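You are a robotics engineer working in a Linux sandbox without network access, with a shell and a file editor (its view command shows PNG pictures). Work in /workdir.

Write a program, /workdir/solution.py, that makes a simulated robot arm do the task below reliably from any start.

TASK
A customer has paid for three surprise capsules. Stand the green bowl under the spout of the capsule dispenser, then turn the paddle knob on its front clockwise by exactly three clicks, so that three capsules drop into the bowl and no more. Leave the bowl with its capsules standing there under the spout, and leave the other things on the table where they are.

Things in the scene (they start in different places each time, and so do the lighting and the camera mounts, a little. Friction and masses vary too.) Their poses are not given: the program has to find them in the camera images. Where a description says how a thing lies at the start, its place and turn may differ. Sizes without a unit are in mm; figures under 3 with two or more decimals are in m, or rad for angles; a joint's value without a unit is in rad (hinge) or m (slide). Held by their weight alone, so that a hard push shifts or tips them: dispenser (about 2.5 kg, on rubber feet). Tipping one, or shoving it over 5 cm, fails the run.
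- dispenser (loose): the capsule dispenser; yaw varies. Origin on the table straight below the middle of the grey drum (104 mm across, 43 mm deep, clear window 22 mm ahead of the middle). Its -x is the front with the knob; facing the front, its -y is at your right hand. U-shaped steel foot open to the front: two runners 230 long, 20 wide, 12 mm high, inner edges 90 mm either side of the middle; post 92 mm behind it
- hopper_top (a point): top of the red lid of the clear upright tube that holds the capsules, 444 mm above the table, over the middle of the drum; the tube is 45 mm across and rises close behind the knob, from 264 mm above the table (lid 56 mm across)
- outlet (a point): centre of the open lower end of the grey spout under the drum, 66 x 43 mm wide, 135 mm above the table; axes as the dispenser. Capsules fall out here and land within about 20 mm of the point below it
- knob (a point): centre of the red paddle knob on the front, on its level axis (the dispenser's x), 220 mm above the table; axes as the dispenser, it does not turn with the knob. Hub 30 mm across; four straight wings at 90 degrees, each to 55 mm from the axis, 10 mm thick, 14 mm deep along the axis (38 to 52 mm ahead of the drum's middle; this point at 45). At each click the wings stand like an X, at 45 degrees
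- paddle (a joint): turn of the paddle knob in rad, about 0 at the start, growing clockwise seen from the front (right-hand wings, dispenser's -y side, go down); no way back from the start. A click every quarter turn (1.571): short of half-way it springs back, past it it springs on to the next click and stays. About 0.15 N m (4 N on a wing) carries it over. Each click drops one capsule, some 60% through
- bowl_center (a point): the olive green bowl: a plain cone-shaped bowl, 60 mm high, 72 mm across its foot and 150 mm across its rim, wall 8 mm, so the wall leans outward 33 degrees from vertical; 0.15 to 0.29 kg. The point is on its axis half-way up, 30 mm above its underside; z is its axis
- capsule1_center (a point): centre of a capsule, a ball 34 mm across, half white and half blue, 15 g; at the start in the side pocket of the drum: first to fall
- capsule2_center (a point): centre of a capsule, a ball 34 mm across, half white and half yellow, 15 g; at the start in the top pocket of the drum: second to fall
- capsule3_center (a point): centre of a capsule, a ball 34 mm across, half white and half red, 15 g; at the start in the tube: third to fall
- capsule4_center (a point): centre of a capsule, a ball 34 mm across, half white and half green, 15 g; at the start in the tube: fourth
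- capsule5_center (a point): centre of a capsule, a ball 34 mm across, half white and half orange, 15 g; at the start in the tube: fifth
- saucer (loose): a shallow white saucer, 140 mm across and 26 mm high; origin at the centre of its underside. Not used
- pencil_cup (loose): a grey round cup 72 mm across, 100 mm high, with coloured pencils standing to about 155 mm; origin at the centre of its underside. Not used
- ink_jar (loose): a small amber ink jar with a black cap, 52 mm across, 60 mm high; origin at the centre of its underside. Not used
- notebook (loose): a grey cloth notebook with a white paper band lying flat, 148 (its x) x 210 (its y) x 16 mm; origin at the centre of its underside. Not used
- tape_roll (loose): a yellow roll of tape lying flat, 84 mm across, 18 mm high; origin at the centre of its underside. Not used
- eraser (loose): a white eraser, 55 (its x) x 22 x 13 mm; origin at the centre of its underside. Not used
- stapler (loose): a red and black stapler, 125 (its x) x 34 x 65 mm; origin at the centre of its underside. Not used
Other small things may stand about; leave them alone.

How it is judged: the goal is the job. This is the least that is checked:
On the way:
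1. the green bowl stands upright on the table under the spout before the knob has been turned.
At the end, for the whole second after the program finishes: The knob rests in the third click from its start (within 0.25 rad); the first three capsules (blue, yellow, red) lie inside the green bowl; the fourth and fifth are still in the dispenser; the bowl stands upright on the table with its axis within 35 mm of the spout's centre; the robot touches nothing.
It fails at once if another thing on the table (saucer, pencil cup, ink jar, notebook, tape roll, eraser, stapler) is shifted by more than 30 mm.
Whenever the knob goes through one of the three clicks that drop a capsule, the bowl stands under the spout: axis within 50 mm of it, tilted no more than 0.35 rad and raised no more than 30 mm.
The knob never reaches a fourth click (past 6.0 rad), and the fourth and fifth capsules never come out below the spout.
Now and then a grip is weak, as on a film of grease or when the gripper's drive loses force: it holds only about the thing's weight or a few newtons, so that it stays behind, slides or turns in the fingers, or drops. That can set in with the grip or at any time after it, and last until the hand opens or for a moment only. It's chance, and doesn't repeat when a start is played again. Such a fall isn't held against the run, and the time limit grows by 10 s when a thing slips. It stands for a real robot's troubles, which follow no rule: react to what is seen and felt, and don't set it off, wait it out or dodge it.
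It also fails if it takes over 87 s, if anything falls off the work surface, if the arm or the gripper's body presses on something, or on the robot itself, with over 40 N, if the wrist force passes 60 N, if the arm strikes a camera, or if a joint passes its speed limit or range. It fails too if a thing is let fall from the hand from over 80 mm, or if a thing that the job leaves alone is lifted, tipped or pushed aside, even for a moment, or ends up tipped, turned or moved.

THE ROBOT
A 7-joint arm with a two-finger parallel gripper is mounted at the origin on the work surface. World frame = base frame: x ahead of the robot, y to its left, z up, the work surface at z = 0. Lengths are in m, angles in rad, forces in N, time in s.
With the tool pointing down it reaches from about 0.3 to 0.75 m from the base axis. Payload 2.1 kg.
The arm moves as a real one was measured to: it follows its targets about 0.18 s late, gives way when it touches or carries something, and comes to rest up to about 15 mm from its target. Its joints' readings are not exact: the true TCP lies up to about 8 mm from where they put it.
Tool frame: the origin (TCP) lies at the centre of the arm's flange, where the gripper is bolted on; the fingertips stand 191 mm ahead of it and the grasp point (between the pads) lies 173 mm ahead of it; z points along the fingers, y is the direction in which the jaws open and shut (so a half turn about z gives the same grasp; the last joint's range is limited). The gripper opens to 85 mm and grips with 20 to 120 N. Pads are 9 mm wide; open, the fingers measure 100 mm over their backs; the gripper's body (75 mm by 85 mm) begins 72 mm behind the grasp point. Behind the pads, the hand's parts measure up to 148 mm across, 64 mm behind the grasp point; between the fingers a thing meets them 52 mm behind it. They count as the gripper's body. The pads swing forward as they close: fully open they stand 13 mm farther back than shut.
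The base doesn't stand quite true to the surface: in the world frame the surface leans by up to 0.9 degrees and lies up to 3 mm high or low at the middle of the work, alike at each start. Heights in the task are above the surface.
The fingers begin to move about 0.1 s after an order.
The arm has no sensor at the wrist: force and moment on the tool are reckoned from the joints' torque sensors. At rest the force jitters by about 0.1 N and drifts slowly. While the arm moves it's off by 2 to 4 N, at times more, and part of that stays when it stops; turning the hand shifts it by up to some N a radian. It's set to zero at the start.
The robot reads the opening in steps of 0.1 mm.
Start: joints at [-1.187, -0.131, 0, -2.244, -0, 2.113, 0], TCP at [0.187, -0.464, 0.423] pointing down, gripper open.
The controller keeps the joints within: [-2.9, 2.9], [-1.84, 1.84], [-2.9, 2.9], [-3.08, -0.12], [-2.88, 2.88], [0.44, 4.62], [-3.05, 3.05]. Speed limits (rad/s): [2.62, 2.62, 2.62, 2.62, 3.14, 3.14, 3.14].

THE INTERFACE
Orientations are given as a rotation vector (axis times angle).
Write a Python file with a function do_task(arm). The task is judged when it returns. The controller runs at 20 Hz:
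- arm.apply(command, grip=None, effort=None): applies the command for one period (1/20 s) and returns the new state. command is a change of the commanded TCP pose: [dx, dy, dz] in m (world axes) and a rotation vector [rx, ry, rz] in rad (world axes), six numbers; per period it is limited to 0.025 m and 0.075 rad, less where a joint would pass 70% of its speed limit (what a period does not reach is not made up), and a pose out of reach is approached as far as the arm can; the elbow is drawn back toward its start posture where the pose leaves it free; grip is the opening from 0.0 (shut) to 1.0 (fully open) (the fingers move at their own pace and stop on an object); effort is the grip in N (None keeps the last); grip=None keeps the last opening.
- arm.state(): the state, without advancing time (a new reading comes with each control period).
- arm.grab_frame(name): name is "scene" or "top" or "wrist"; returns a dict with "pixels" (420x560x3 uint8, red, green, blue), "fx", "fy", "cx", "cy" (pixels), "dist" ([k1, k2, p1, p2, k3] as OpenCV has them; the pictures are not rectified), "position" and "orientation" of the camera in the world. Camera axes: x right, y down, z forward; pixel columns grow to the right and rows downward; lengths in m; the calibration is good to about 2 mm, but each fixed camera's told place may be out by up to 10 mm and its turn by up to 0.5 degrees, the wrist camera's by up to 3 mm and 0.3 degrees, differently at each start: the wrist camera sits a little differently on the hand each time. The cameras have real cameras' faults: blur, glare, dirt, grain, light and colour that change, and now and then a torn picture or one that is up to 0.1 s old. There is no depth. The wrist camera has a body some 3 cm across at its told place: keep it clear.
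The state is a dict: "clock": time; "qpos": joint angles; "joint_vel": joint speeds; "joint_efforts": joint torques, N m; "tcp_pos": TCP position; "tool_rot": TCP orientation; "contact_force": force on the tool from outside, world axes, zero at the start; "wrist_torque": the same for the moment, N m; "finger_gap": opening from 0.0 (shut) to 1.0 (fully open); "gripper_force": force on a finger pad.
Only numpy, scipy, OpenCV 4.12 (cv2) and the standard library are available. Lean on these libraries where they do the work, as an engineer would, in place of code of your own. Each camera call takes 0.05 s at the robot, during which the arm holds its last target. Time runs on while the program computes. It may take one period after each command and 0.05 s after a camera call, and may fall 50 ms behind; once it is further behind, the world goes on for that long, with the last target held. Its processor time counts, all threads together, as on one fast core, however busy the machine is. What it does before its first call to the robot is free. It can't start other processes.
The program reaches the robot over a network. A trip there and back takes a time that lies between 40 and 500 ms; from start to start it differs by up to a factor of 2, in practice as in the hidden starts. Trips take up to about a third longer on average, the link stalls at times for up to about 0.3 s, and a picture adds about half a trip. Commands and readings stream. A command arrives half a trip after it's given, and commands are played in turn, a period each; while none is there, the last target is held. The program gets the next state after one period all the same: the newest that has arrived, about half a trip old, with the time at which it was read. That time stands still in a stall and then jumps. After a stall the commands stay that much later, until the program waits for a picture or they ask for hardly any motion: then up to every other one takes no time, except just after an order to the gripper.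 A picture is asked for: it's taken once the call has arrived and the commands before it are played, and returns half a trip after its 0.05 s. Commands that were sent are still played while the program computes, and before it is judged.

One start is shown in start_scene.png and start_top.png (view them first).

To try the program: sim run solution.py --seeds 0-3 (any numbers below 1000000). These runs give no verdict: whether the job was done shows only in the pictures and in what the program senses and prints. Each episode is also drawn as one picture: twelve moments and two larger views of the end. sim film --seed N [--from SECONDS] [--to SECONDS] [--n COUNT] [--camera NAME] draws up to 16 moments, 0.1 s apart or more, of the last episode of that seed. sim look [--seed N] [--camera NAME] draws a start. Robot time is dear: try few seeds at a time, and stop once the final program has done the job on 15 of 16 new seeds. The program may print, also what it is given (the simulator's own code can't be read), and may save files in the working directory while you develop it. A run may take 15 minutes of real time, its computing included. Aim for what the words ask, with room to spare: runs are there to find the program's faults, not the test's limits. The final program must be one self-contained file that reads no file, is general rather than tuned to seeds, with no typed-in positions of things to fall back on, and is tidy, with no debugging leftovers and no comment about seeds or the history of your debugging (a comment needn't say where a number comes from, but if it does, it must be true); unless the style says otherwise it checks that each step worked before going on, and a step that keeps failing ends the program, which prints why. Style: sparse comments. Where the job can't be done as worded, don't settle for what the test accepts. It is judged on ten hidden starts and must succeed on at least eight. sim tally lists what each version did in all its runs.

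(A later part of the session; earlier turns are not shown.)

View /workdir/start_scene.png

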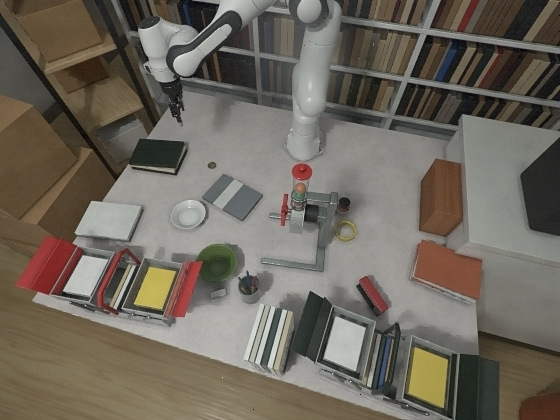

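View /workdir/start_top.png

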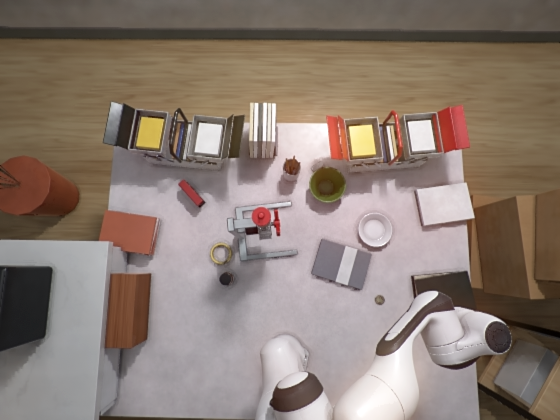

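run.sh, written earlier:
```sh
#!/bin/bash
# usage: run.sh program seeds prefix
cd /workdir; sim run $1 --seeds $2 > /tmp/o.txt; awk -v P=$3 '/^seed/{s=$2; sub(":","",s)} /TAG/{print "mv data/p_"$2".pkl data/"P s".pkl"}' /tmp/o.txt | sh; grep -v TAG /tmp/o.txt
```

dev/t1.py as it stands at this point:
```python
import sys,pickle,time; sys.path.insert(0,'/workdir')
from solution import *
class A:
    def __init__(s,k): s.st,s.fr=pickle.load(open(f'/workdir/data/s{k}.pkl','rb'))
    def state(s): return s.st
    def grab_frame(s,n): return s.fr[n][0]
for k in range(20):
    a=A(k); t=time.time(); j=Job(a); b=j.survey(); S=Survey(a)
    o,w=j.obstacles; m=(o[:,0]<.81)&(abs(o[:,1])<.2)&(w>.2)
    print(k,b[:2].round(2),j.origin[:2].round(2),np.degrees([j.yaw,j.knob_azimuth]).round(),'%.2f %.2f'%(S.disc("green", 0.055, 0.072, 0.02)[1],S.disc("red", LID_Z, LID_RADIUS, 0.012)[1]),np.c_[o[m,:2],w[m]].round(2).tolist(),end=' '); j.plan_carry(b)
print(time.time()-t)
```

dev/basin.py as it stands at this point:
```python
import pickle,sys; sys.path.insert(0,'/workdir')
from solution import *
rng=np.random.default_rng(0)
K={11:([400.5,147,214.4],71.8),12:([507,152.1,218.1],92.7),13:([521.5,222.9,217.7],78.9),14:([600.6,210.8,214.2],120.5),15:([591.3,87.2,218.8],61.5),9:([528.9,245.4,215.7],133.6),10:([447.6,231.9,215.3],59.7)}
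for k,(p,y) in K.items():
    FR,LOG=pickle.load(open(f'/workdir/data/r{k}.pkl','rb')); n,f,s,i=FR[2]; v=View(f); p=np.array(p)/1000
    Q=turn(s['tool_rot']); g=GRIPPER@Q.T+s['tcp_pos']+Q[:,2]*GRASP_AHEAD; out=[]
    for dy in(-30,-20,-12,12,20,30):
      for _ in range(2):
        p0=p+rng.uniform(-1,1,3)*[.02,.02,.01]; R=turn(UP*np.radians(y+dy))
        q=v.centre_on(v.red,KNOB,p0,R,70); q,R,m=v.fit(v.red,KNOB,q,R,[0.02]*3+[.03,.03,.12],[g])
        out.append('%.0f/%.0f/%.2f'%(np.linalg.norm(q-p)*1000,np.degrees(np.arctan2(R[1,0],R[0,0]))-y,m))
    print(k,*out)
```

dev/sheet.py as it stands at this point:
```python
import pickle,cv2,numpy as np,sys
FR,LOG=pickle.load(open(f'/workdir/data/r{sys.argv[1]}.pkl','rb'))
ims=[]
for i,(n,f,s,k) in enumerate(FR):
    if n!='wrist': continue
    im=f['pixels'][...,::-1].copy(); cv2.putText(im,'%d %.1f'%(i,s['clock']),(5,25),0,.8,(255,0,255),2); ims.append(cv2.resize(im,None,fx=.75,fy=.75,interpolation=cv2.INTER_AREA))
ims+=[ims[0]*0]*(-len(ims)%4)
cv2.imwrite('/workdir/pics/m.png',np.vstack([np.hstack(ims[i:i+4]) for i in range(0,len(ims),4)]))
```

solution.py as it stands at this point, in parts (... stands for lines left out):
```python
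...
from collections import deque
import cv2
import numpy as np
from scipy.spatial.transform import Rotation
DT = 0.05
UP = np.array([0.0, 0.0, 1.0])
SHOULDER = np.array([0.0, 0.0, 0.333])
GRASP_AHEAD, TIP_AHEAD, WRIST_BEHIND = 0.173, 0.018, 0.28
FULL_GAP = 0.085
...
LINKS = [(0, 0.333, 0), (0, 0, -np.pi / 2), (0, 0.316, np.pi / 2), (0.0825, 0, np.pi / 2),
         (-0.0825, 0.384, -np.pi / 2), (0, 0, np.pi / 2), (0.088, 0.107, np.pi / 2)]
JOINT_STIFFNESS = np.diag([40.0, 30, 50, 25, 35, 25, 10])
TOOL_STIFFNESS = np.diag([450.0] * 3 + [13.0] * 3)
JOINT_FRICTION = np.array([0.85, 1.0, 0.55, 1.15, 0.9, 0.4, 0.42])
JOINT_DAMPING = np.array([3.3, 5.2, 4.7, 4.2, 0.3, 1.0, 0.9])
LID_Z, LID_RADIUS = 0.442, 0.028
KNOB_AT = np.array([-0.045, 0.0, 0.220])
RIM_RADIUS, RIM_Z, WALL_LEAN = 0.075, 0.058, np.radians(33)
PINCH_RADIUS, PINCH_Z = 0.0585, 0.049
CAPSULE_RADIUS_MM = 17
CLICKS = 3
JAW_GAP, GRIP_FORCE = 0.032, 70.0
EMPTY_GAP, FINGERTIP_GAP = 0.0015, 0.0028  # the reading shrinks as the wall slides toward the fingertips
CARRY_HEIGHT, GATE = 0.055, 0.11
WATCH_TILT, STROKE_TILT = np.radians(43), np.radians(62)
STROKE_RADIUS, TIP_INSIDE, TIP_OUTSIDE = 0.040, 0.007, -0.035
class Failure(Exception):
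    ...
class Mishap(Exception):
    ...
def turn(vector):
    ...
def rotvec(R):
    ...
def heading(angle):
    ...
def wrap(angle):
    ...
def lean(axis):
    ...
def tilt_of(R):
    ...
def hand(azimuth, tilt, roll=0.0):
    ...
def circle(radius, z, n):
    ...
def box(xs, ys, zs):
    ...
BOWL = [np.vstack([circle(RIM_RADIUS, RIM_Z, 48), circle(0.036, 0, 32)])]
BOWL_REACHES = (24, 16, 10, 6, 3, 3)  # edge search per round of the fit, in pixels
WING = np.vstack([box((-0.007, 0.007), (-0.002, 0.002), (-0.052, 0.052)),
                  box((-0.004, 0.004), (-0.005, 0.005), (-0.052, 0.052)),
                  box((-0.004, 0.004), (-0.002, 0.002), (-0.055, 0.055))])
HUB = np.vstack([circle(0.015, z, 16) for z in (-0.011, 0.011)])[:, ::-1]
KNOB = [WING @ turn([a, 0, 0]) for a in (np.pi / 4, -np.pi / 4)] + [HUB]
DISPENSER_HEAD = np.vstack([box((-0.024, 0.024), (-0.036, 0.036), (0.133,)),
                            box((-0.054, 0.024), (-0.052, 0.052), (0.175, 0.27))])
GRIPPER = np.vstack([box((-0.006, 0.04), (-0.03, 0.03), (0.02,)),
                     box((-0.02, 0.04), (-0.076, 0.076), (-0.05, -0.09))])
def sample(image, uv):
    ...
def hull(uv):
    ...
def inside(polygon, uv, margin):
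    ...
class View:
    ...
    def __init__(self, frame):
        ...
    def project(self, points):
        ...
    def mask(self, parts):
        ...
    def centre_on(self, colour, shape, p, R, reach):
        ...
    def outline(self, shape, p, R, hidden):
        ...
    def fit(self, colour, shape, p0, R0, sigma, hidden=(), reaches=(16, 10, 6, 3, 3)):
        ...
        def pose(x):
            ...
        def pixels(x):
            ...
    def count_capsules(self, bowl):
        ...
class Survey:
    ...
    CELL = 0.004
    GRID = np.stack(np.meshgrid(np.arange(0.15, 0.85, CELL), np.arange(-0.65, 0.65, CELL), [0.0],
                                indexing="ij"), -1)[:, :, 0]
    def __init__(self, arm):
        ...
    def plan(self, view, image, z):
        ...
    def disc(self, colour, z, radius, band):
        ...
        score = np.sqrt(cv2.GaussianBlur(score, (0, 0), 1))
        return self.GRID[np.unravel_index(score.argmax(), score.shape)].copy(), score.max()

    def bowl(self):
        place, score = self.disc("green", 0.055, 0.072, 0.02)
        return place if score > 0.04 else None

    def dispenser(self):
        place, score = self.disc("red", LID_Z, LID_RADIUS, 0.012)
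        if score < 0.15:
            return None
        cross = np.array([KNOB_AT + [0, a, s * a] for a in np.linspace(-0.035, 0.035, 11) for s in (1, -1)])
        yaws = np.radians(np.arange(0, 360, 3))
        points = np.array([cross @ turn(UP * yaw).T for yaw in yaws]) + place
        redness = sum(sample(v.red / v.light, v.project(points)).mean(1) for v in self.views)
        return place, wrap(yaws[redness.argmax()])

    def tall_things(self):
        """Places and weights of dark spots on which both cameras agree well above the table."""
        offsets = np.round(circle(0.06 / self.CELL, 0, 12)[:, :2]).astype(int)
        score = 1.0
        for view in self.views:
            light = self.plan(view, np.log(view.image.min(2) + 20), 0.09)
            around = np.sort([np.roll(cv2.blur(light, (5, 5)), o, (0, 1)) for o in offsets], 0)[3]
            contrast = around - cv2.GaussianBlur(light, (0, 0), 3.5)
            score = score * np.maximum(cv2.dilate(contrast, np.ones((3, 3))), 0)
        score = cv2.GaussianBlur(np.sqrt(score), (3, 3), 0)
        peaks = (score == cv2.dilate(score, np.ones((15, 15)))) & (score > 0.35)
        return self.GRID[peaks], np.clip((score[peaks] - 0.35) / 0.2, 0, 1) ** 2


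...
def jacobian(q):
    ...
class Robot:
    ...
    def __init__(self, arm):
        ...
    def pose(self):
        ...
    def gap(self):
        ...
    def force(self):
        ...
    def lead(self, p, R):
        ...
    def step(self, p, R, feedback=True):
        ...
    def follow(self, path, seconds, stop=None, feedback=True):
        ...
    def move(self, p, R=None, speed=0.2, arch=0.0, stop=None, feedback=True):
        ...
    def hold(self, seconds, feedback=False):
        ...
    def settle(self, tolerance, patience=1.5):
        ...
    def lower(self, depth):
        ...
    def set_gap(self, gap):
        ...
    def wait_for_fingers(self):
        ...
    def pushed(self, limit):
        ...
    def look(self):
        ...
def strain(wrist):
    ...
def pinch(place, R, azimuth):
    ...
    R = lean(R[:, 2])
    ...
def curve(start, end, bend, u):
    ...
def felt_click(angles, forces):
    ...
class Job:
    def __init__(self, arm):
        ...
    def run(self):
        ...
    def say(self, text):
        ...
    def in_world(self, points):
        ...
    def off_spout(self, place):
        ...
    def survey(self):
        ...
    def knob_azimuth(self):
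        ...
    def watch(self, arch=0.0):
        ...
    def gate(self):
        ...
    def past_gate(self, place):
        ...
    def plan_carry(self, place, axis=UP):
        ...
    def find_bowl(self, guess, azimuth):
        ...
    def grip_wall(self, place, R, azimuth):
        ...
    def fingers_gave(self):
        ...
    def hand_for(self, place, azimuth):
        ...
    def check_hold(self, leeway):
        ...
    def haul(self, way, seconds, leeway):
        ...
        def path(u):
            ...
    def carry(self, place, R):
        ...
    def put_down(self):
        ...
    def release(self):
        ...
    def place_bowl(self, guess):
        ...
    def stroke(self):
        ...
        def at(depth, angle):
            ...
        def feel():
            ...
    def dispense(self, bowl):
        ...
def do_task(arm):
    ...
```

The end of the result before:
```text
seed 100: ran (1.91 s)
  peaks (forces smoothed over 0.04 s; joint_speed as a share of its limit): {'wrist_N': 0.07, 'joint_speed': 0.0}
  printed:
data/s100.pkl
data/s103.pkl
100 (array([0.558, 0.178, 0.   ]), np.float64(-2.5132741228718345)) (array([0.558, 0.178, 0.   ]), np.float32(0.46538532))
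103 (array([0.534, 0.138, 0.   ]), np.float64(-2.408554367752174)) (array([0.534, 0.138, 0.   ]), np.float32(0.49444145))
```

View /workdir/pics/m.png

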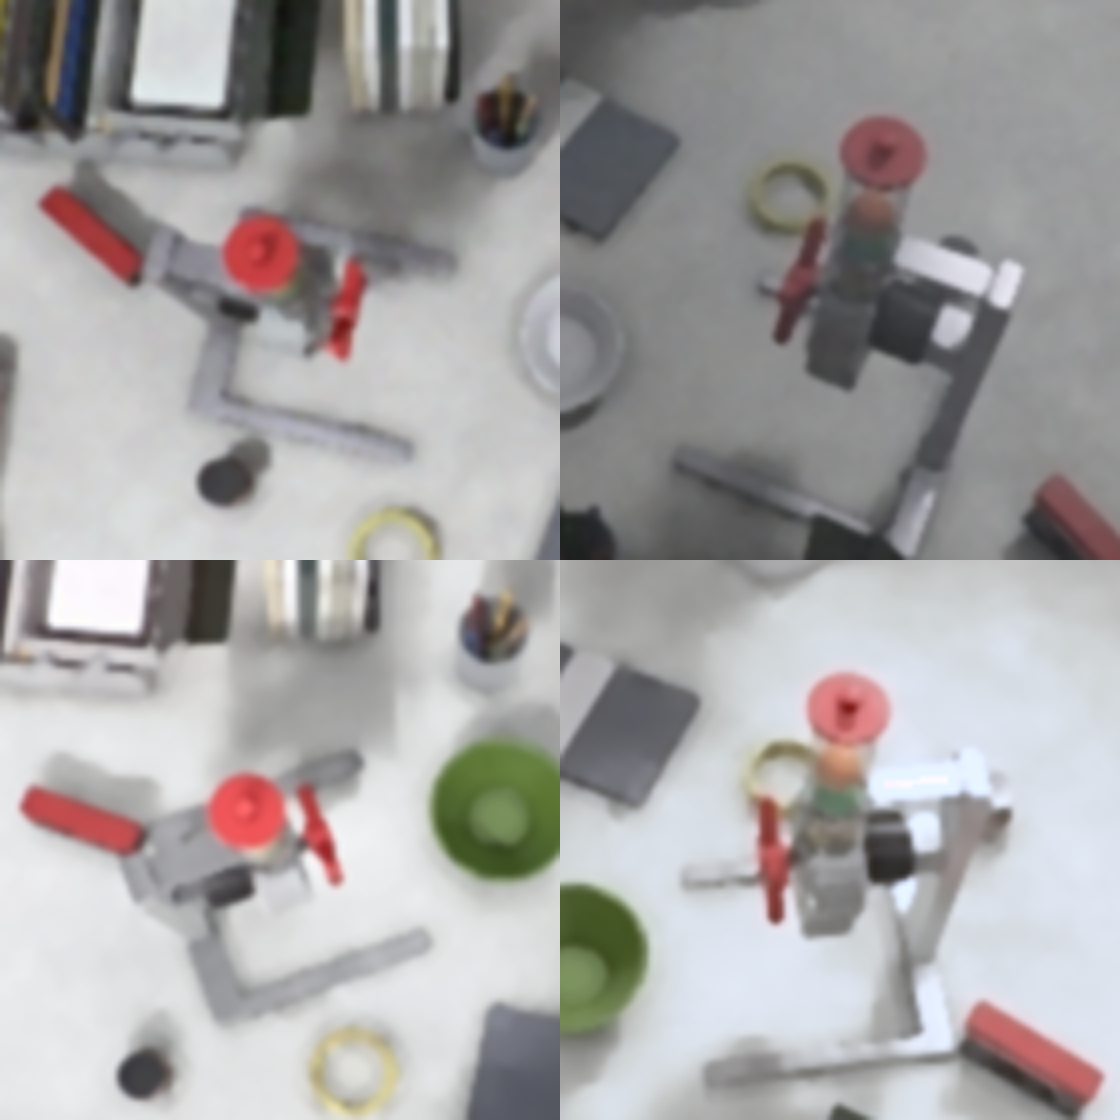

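```bash
cd /workdir; dev/run.sh dev/probe.py 200-239 s > /dev/null; python3 - <<'E'
s=open('solution.py').read()
i=s.index("    def dispenser(self):"); j=s.index("    def tall_things")
s=s[:i]+'''    def knob_contrast(self, view, place, yaws):
        """For each yaw, how much redder the knob's wings are than their surroundings, the lid left out."""
        lid = circle(LID_RADIUS, LID_Z, 16)
        place = view.centre_on(view.red, [lid], place, np.eye(3), 8)
        redness = np.maximum(view.red / view.light, 0)
        redness *= 1 - cv2.dilate(view.mask([lid + place]), np.ones((5, 5)))
        cross = np.array([KNOB_AT + [0, a, s * a] for a in np.linspace(-0.035, 0.035, 11) for s in (1, -1)])
        frames = np.array([turn(UP * yaw).T for yaw in yaws])

        def redness_at(shift, image):
            return np.sqrt(sample(image, view.project((cross + shift) @ frames + place)) + 0.01).mean(1)

        beside = [redness_at([x, 0, 0], redness) for x in (-0.03, 0.03)]
        return redness_at(0, cv2.dilate(redness, np.ones((3, 3)))) - np.mean(beside, 0)

    def dispenser(self):
        """Its place and yaw, or None unless both cameras point to one yaw."""
        place, score = self.disc("red", LID_Z, LID_RADIUS, 0.012)
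        if score < 0.15:
            return None
        yaws = np.radians(np.arange(-180, 180, 3))
        contrast = np.prod([np.maximum(self.knob_contrast(v, place, yaws), 0) for v in self.views], 0)
        yaw = yaws[contrast.argmax()]
        rival = contrast[np.abs(wrap(yaws - yaw)) > 0.8].max()
        self.dbg = contrast.max(), rival
        return (place, yaw) if contrast.max() > 1.5 * rival else None

'''+s[j:]
open('solution.py','w').write(s)
E
cat > dev/t2.py <<'E'
import sys,pickle,glob,time; sys.path.insert(0,'/workdir')
from solution import *
class A:
    def __init__(s,fn):
        d=pickle.load(open(fn,'rb'))
        if fn.split('/')[-1][0]=='s': s.st=d[0]; s.fr={n:v[0] for n,v in d[1].items()}
        else: s.st=d[0][0][2]; s.fr={n:f for n,f,_,_ in d[0][:2]}
    def state(s): return s.st
    def grab_frame(s,n): return s.fr[n]
fs=[f'/workdir/data/s{k}.pkl' for k in [*range(20),100,103,*range(200,240)]]+[f'/workdir/data/r{k}.pkl' for k in range(20,28)]
ims=[]
for fn in fs:
    a=A(fn); S=Survey(a); d=S.dispenser(); b,bs=S.disc("green",.055,.072,.02); l,ls=S.disc("red", LID_Z, LID_RADIUS, 0.012)
    yaws=np.radians(np.arange(-180,180,3)); each=[np.degrees(yaws[S.knob_contrast(v,l,yaws).argmax()]) for v in S.views]
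    s='%s bowl %.2f %.2f (%.2f) lid %.2f %.2f (%.2f) '%(fn.split('/')[-1][:-4],*b[:2],bs,*l[:2],ls)+('yaw %.0f'%np.degrees(d[1]) if d else 'NONE')+' each %.0f %.0f'%tuple(each)+(' best %.3f rival %.3f'%S.dbg if hasattr(S,'dbg') else '')
    if d:
        j=Job(a); j.survey(); s+=' plan %.0f %.0f'%tuple(np.degrees(j.plan_carry(b)[:2]))+' %.1f'%j.plan_carry(b)[2]+' kaz %.0f'%np.degrees(j.knob_azimuth())
    print(s)
    if fn.split('/')[-1][:2]=='s2' and len(fn.split('/')[-1])==8:
        v=S.views[0]; im=S.plan(v,v.image,0.03)[::-1,::-1,::-1].clip(0,255).astype(np.uint8).copy(); px=lambda p:(int(round(324-(p[1]+.65)/.004)),int(round(174-(p[0]-.15)/.004)))
        cv2.circle(im,px(b),19,(255,0,255),1)
        if d:
            F=turn(UP*d[1]); cv2.polylines(im,[np.array([px(l+F@q) for q in ([-.12,.1,0],[.1,.1,0],[.1,-.1,0],[-.12,-.1,0])])],False,(255,255,0),1)
            f,la,be=j.plan_carry(b); cv2.polylines(im,[np.array([px(b-.19*heading(f))]+[px(curve(b,j.gate(),be,u)) for u in np.linspace(0,1,9)])],False,(0,128,255),1)
            for o,w in zip(*j.obstacles):
                if w>.3: cv2.circle(im,px(o),9,(0,0,255),1)
        cv2.putText(im,fn[-7:-4],(2,170),0,.5,(255,0,0),1); ims.append(im)
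cv2.imwrite('/workdir/pics/m.png',cv2.resize(np.vstack([np.hstack(ims[i:i+5]) for i in range(0,40,5)]),None,fx=1.2,fy=1.2))
E
python3 dev/t2.py
```

View /workdir/pics/m.png

```text
s0 bowl 0.47 0.05 (0.23) lid 0.48 0.29 (0.46) yaw 93 each 93 87 best 0.325 rival 0.056 plan 93 93 0.0 kaz 93
s1 bowl 0.47 -0.37 (0.30) lid 0.47 0.18 (0.45) yaw 72 each 72 66 best 0.377 rival 0.070 plan 62 72 0.0 kaz 72
s2 bowl 0.50 -0.19 (0.37) lid 0.62 0.12 (0.82) yaw 72 each 69 75 best 0.516 rival 0.073 plan 72 72 0.0 kaz 72
s3 bowl 0.59 -0.41 (0.36) lid 0.49 0.17 (0.71) yaw 90 each 93 87 best 0.557 rival 0.084 plan 40 90 0.0 kaz 90
s4 bowl 0.42 -0.27 (0.32) lid 0.59 0.21 (0.69) yaw 72 each 75 69 best 0.558 rival 0.111 plan 72 72 0.0 kaz 72
s5 bowl 0.60 -0.15 (0.35) lid 0.53 0.20 (0.72) yaw 96 each 99 87 best 0.491 rival 0.056 plan 76 96 0.0 kaz 96
s6 bowl 0.56 -0.25 (0.27) lid 0.48 0.23 (0.50) yaw 78 each 81 72 best 0.335 rival 0.061 plan 68 78 0.0 kaz 78
s7 bowl 0.59 -0.01 (0.28) lid 0.52 0.33 (0.71) yaw 90 each 96 81 best 0.517 rival 0.072 plan 90 90 0.0 kaz 90
s8 bowl 0.52 -0.18 (0.26) lid 0.53 0.06 (0.57) yaw 87 each 87 90 best 0.611 rival 0.078 plan 87 87 0.0 kaz 87
s9 bowl 0.54 0.05 (0.35) lid 0.51 0.28 (0.67) yaw 123 each 138 78 best 0.217 rival 0.082 plan 113 108 0.0 kaz 123
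s10 bowl 0.48 -0.25 (0.35) lid 0.48 0.27 (0.58) yaw 57 each 54 57 best 0.354 rival 0.072 plan 67 72 0.0 kaz 69
s11 bowl 0.49 -0.05 (0.12) lid 0.41 0.19 (0.52) yaw 78 each 78 84 best 0.208 rival 0.034 plan 78 78 0.0 kaz 78
s12 bowl 0.47 -0.29 (0.25) lid 0.51 0.20 (0.57) yaw 93 each 96 90 best 0.406 rival 0.064 plan 73 93 0.0 kaz 93
s13 bowl 0.47 0.06 (0.23) lid 0.54 0.27 (0.62) yaw 75 each 75 75 best 0.261 rival 0.050 plan 75 75 0.0 kaz 75
s14 bowl 0.49 -0.02 (0.30) lid 0.58 0.26 (0.76) yaw 117 each 123 105 best 0.429 rival 0.110 plan 97 97 0.0 kaz 113
s15 bowl 0.52 -0.07 (0.26) lid 0.62 0.13 (0.71) yaw 63 each 63 66 best 0.479 rival 0.103 plan 83 63 0.0 kaz 63
s16 bowl 0.58 0.04 (0.18) lid 0.49 0.26 (0.45) yaw 90 each 93 75 best 0.461 rival 0.065 plan 90 90 0.0 kaz 90
s17 bowl 0.57 -0.01 (0.34) lid 0.53 0.28 (0.52) yaw 93 each 99 84 best 0.389 rival 0.050 plan 93 93 0.0 kaz 93
s18 bowl 0.61 -0.03 (0.28) lid 0.59 0.22 (0.40) yaw 84 each 87 75 best 0.345 rival 0.051 plan 84 84 0.0 kaz 84
s19 bowl 0.46 -0.04 (0.32) lid 0.59 0.16 (0.80) yaw 75 each 78 72 best 0.548 rival 0.097 plan 75 75 0.0 kaz 75
s100 bowl 0.46 -0.34 (0.30) lid 0.56 0.18 (0.47) yaw 81 each 78 81 best 0.163 rival 0.031 plan 71 81 0.0 kaz 81
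s103 bowl 0.59 -0.07 (0.33) lid 0.53 0.14 (0.49) yaw 108 each 111 105 best 0.475 rival 0.065 plan 88 108 0.0 kaz 108
s200 bowl 0.41 -0.40 (0.35) lid 0.49 0.23 (0.61) yaw 90 each 93 81 best 0.495 rival 0.068 plan 60 90 -0.2 kaz 90
s201 bowl 0.49 -0.12 (0.33) lid 0.59 0.27 (0.76) yaw 93 each 96 87 best 0.640 rival 0.086 plan 93 93 0.0 kaz 93
s202 bowl 0.48 -0.15 (0.31) lid 0.55 0.24 (0.52) yaw 90 each 93 78 best 0.321 rival 0.040 plan 90 90 0.0 kaz 90
s203 bowl 0.53 -0.19 (0.16) lid 0.49 0.13 (0.23) NONE each 78 -180 best 0.000 rival 0.000
s204 bowl 0.39 -0.36 (0.33) lid 0.50 0.10 (0.64) yaw 111 each 114 102 best 0.501 rival 0.076 plan 71 111 0.0 kaz 111
s205 bowl 0.67 -0.03 (0.33) lid 0.55 0.20 (0.84) yaw 63 each 63 63 best 0.494 rival 0.108 plan 63 63 0.0 kaz 63
s206 bowl 0.49 -0.42 (0.32) lid 0.55 0.11 (0.44) yaw 84 each 87 81 best 0.566 rival 0.099 plan 44 84 0.0 kaz 84
s207 bowl 0.47 -0.11 (0.32) lid 0.59 0.22 (0.74) yaw 105 each 114 96 best 0.564 rival 0.070 plan 85 85 0.0 kaz 105
s208 bowl 0.54 -0.05 (0.22) lid 0.47 0.16 (0.68) yaw 90 each 93 84 best 0.482 rival 0.091 plan 90 90 0.0 kaz 90
s209 bowl 0.62 -0.27 (0.21) lid 0.57 0.18 (0.41) yaw 102 each 108 99 best 0.152 rival 0.022 plan 62 102 0.0 kaz 102
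s210 bowl 0.60 -0.40 (0.22) lid 0.47 0.15 (0.71) yaw 78 each 81 72 best 0.510 rival 0.082 plan 38 78 0.0 kaz 78
s211 bowl 0.55 -0.04 (0.21) lid 0.53 0.16 (0.46) yaw 96 each 102 90 best 0.348 rival 0.055 plan 96 96 0.0 kaz 96
s212 bowl 0.56 0.01 (0.38) lid 0.55 0.27 (0.77) yaw 93 each 99 87 best 0.484 rival 0.073 plan 93 93 0.0 kaz 93
s213 bowl 0.57 -0.17 (0.16) lid 0.48 0.13 (0.52) yaw 93 each 93 87 best 0.498 rival 0.099 plan 83 93 0.0 kaz 93
s214 bowl 0.54 -0.34 (0.22) lid 0.55 0.16 (0.49) yaw 108 each 117 87 best 0.310 rival 0.047 plan 58 108 0.0 kaz 108
s215 bowl 0.56 -0.04 (0.31) lid 0.57 0.21 (0.43) yaw 108 each 114 102 best 0.355 rival 0.051 plan 88 88 0.0 kaz 108
s216 bowl 0.55 -0.21 (0.36) lid 0.52 0.26 (0.77) yaw 120 each 117 69 best 0.134 rival 0.085 plan 80 120 0.0 kaz 120
s217 bowl 0.46 -0.07 (0.28) lid 0.59 0.30 (0.69) yaw 96 each 105 84 best 0.542 rival 0.070 plan 96 96 0.0 kaz 96
s218 bowl 0.60 -0.07 (0.22) lid 0.54 0.12 (0.49) yaw 96 each 102 93 best 0.222 rival 0.038 plan 86 96 0.0 kaz 96
s219 bowl 0.66 -0.14 (0.21) lid 0.60 0.11 (0.52) yaw 102 each 105 99 best 0.413 rival 0.051 plan 72 102 0.0 kaz 102
s220 bowl 0.54 -0.33 (0.30) lid 0.50 0.18 (0.78) yaw 99 each 102 93 best 0.648 rival 0.086 plan 59 99 0.0 kaz 99
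s221 bowl 0.69 -0.07 (0.36) lid 0.49 0.21 (0.57) yaw 78 each 81 72 best 0.563 rival 0.076 plan 68 78 0.0 kaz 78
s222 bowl 0.66 0.04 (0.27) lid 0.41 0.28 (0.62) yaw 96 each 102 84 best 0.349 rival 0.072 plan 86 96 0.0 kaz 96
s223 bowl 0.48 -0.01 (0.30) lid 0.49 0.24 (0.61) yaw 96 each 102 90 best 0.345 rival 0.034 plan 96 96 0.0 kaz 96
s224 bowl 0.45 -0.23 (0.36) lid 0.53 0.19 (0.74) yaw 87 each 90 81 best 0.580 rival 0.094 plan 87 87 0.0 kaz 87
s225 bowl 0.39 -0.39 (0.37) lid 0.47 0.10 (0.73) yaw 78 each 72 87 best 0.453 rival 0.088 plan 68 78 0.0 kaz 78
s226 bowl 0.53 -0.27 (0.25) lid 0.55 0.23 (0.77) yaw 102 each 105 96 best 0.579 rival 0.074 plan 72 102 0.0 kaz 102
s227 bowl 0.57 -0.36 (0.36) lid 0.47 0.19 (0.66) yaw 75 each 81 72 best 0.502 rival 0.086 plan 45 75 -0.3 kaz 75
s228 bowl 0.55 -0.35 (0.27) lid 0.46 0.21 (0.72) yaw 99 each 105 90 best 0.516 rival 0.072 plan 49 99 -0.1 kaz 99
s229 bowl 0.58 0.08 (0.33) lid 0.49 0.23 (0.56) NONE each 117 72 best 0.170 rival 0.131
s230 bowl 0.49 -0.28 (0.23) lid 0.51 0.36 (0.77) yaw 102 each 108 84 best 0.472 rival 0.091 plan 72 102 0.0 kaz 102
s231 bowl 0.60 -0.11 (0.30) lid 0.51 0.12 (0.74) yaw 72 each 60 87 best 0.251 rival 0.074 plan 72 72 0.0 kaz 72
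s232 bowl 0.46 -0.08 (0.30) lid 0.55 0.26 (0.66) yaw 105 each 114 90 best 0.467 rival 0.074 plan 105 105 0.0 kaz 105
s233 bowl 0.49 -0.43 (0.27) lid 0.53 0.08 (0.50) yaw 84 each 84 75 best 0.284 rival 0.033 plan 44 84 0.0 kaz 84
s234 bowl 0.69 -0.05 (0.25) lid 0.51 0.17 (0.40) yaw 87 each 87 87 best 0.217 rival 0.027 plan 77 87 0.0 kaz 87
s235 bowl 0.49 -0.01 (0.30) lid 0.50 0.30 (0.64) yaw 114 each 117 87 best 0.226 rival 0.067 plan 114 114 0.0 kaz 114
s236 bowl 0.54 0.02 (0.18) lid 0.56 0.23 (0.47) yaw 105 each 114 96 best 0.387 rival 0.047 plan 105 105 0.0 kaz 105
s237 bowl 0.43 -0.40 (0.30) lid 0.48 0.23 (0.76) yaw 96 each 99 90 best 0.653 rival 0.086 plan 56 96 -0.1 kaz 96
s238 bowl 0.55 -0.01 (0.23) lid 0.39 0.24 (0.42) yaw 81 each 84 78 best 0.276 rival 0.050 plan 91 86 0.0 kaz 82
s239 bowl 0.65 -0.01 (0.32) lid 0.53 0.21 (0.62) yaw 90 each 93 84 best 0.491 rival 0.063 plan 90 90 0.0 kaz 90
r20 bowl 0.45 -0.38 (0.14) lid 0.47 0.17 (0.74) yaw 117 each 123 108 best 0.466 rival 0.086 plan 57 117 -0.1 kaz 117
r21 bowl 0.61 -0.24 (0.18) lid 0.51 0.30 (0.48) yaw 93 each 102 87 best 0.147 rival 0.023 plan 63 93 0.0 kaz 93
r22 bowl 0.44 -0.32 (0.27) lid 0.47 0.24 (0.74) yaw 78 each 78 75 best 0.434 rival 0.101 plan 78 78 0.0 kaz 78
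r23 bowl 0.66 -0.10 (0.15) lid 0.49 0.27 (0.78) yaw 84 each 87 75 best 0.466 rival 0.084 plan 74 84 0.0 kaz 84
r24 bowl 0.59 0.03 (0.38) lid 0.49 0.27 (0.57) yaw 87 each 90 72 best 0.519 rival 0.087 plan 87 87 0.0 kaz 87
r25 bowl 0.39 -0.30 (0.23) lid 0.57 0.15 (0.55) yaw 87 each 93 84 best 0.514 rival 0.075 plan 87 87 0.0 kaz 87
r26 bowl 0.58 0.00 (0.35) lid 0.51 0.26 (0.46) yaw 93 each 102 84 best 0.390 rival 0.068 plan 93 93 0.0 kaz 93
r27 bowl 0.43 -0.32 (0.33) lid 0.56 0.11 (0.72) yaw 87 each 84 90 best 0.476 rival 0.088 plan 77 87 0.0 kaz 87
```

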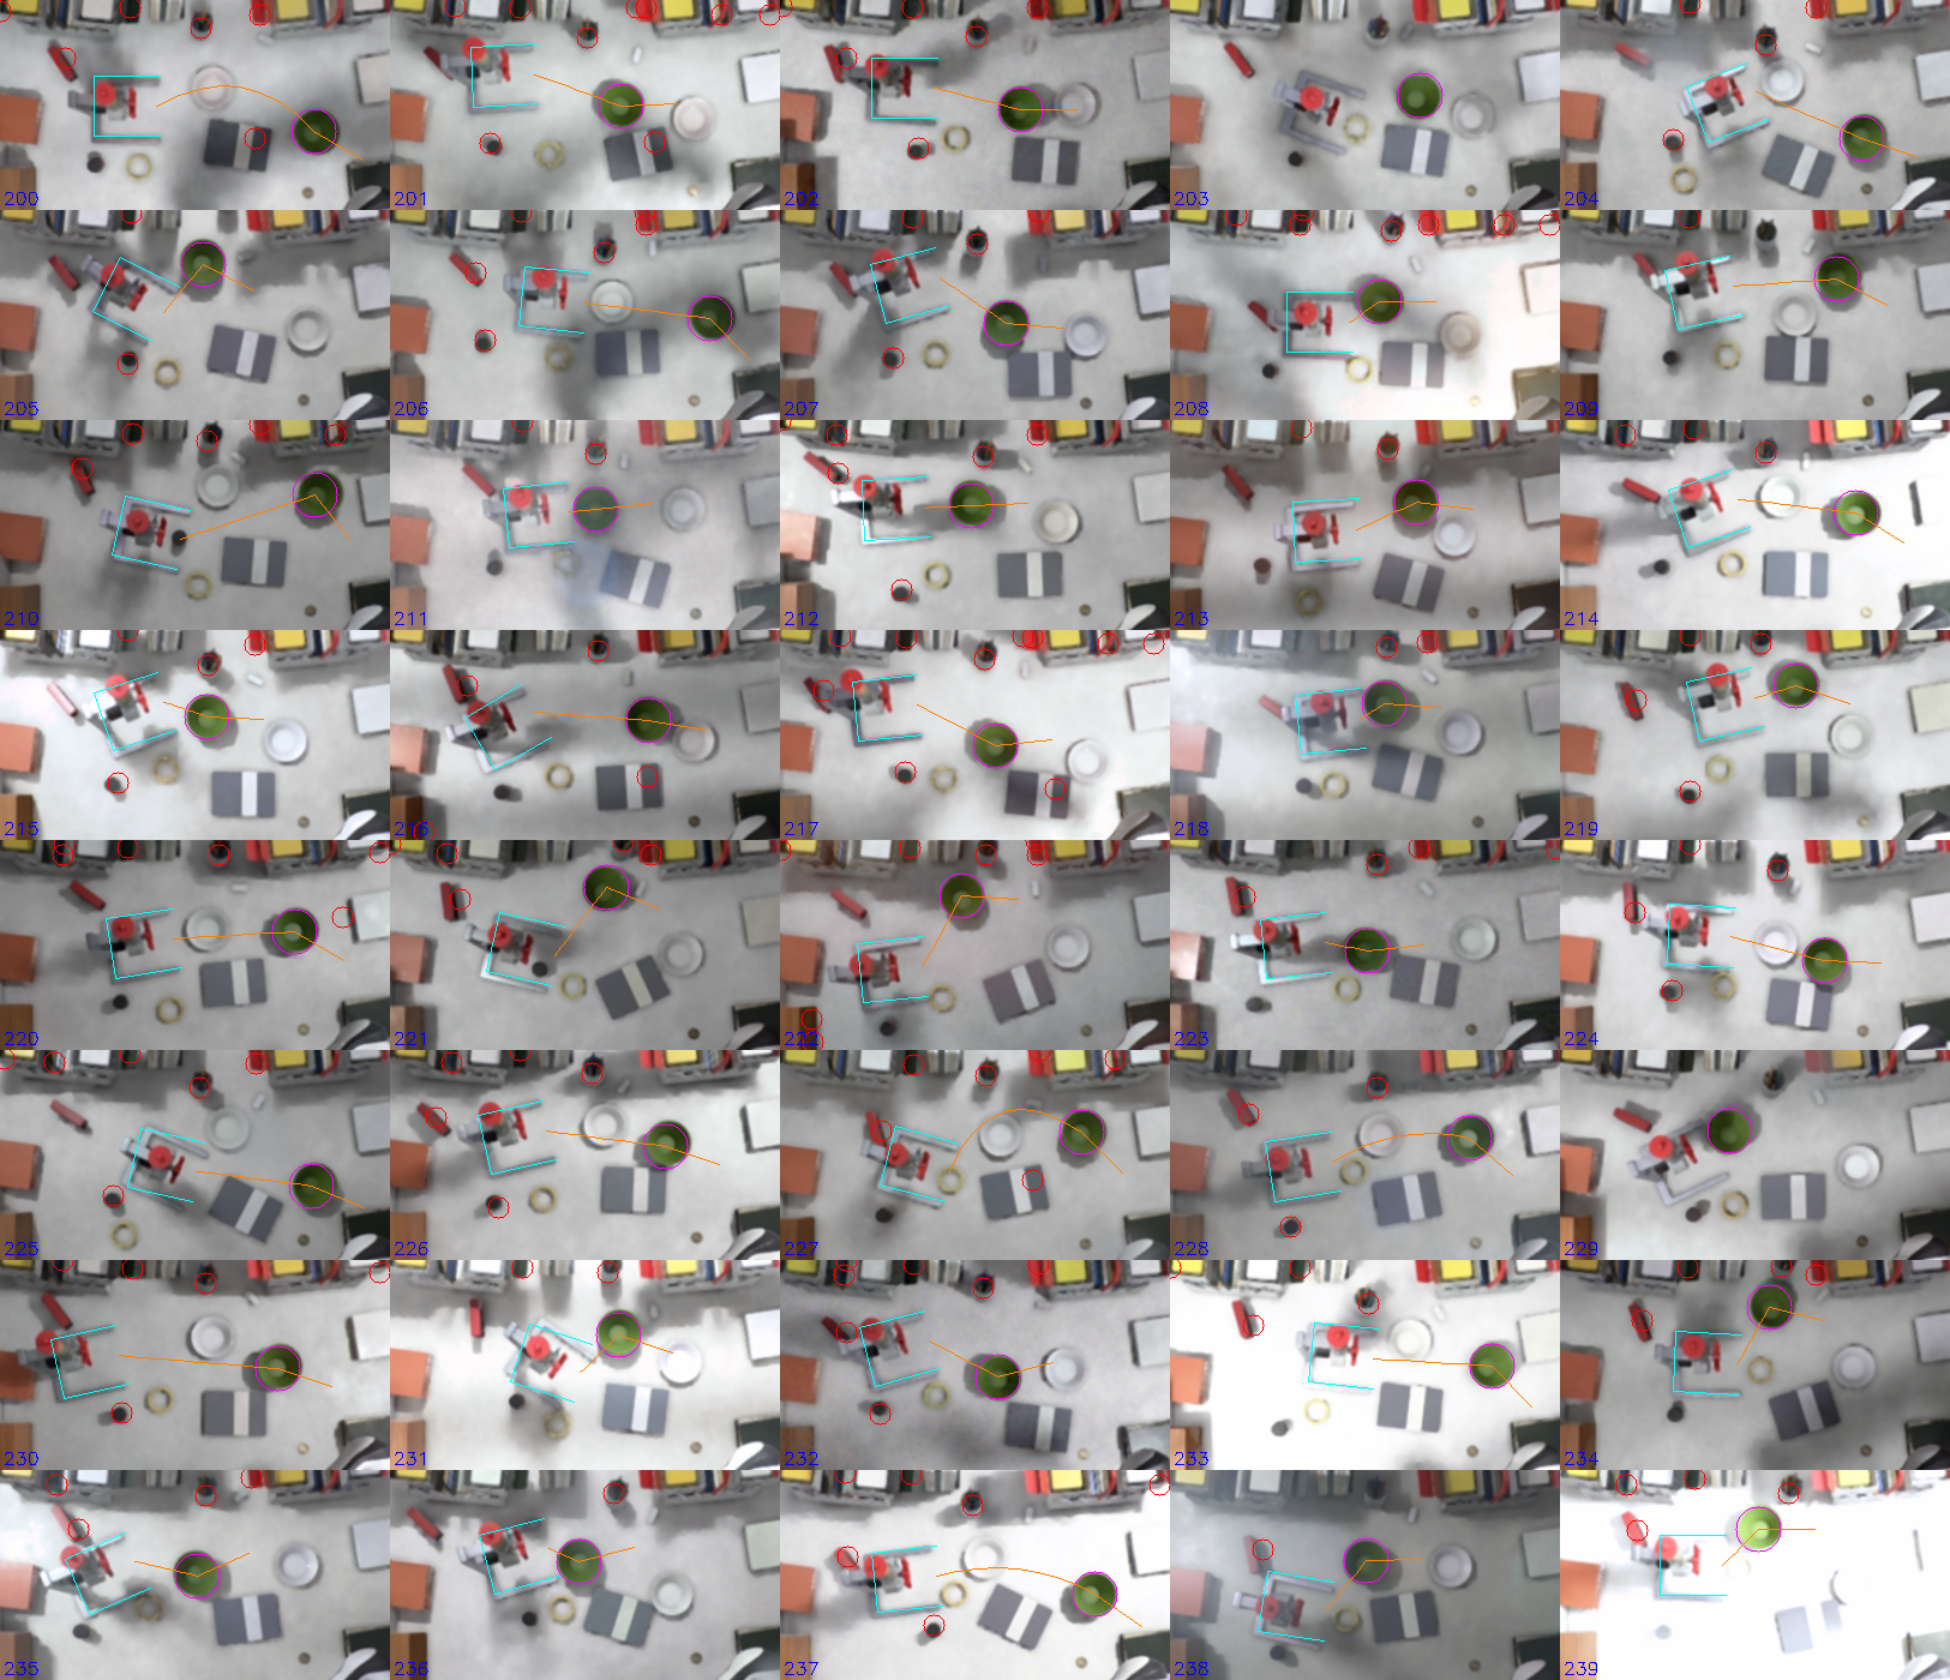

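```bash
cd /workdir; cat > dev/t3.py <<'E'
exec(open('/workdir/dev/t2.py').read().split("ims=[]")[0])
ims=[]
for k in (210,221,203):
    a=A(f'/workdir/data/s{k}.pkl'); S=Survey(a); l=S.disc("red", LID_Z, LID_RADIUS, 0.012)[0]; row=[]
    for v in S.views:
        u=v.project(l+UP*.15).astype(int); row.append(cv2.resize(v.image[u[1]-70:u[1]+70,u[0]-70:u[0]+70,::-1].clip(0,255).astype(np.uint8),None,fx=3.5,fy=3.5,interpolation=cv2.INTER_CUBIC))
    ims.append(np.vstack(row))
cv2.imwrite('/workdir/pics/m.png',np.hstack(ims))
Ss=[Survey(A(fn)) for fn in fs]; Bs=[S.disc("green",.055,.072,.02)[0] for S in Ss]
for idx,rad,z,sig in[(3,.06,.09,3.5),(1,.06,.09,3.5),(2,.06,.09,3.5),(2,.052,.1,3),(1,.052,.1,3),(2,.052,.11,3),(1,.045,.11,2.5),(2,.045,.11,2.5)]:
    cup=[];nb=[]
    for S,b in zip(Ss,Bs):
        offsets=np.round(circle(rad/S.CELL,0,12)[:,:2]).astype(int); score=1.
        for view in S.views:
            light=S.plan(view,np.log(view.image.min(2)+20),z)
            around=np.sort([np.roll(cv2.blur(light,(5,5)),o,(0,1)) for o in offsets],0)[idx]
            score=score*np.maximum(cv2.dilate(around-cv2.GaussianBlur(light,(0,0),sig),np.ones((3,3))),0)
        score=cv2.GaussianBlur(np.sqrt(score),(3,3),0); X,Y=S.GRID[...,0],S.GRID[...,1]; far=np.linalg.norm(S.GRID-b,axis=-1)>.095
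        cup.append(score[far&(X>.68)&(abs(Y+.04)<.08)].max()); nb.append(score[far&(X<.62)&(X>.25)&(Y<.0)&(Y>-.48)].max())
    print(idx,rad,z,sig,'cup',np.sort(cup)[:8].round(2),np.median(cup).round(2),'flat',np.sort(nb)[-6:].round(2))
E
python3 dev/t3.py
```

View /workdir/pics/m.png

```text
3 0.06 0.09 3.5 cup [0.43 0.43 0.43 0.44 0.46 0.46 0.5  0.51] 0.79 flat [0.48 0.49 0.5  0.52 0.53 0.54]
1 0.06 0.09 3.5 cup [0.3  0.34 0.35 0.35 0.37 0.39 0.41 0.43] 0.62 flat [0.24 0.24 0.26 0.29 0.3  0.33]
2 0.06 0.09 3.5 cup [0.39 0.4  0.41 0.41 0.43 0.43 0.45 0.47] 0.73 flat [0.42 0.43 0.45 0.48 0.49 0.49]
2 0.052 0.1 3 cup [0.37 0.39 0.42 0.43 0.43 0.45 0.46 0.5 ] 0.72 flat [0.41 0.42 0.43 0.45 0.47 0.48]
1 0.052 0.1 3 cup [0.31 0.33 0.35 0.36 0.36 0.41 0.43 0.46] 0.64 flat [0.19 0.2  0.24 0.29 0.29 0.37]
2 0.052 0.11 3 cup [0.38 0.39 0.4  0.43 0.43 0.44 0.45 0.49] 0.71 flat [0.42 0.44 0.46 0.47 0.48 0.49]
1 0.045 0.11 2.5 cup [0.22 0.28 0.33 0.34 0.35 0.4  0.42 0.47] 0.63 flat [0.23 0.23 0.3  0.32 0.36 0.38]
2 0.045 0.11 2.5 cup [0.3  0.36 0.38 0.39 0.39 0.42 0.44 0.51] 0.69 flat [0.39 0.4  0.42 0.44 0.45 0.48]
```

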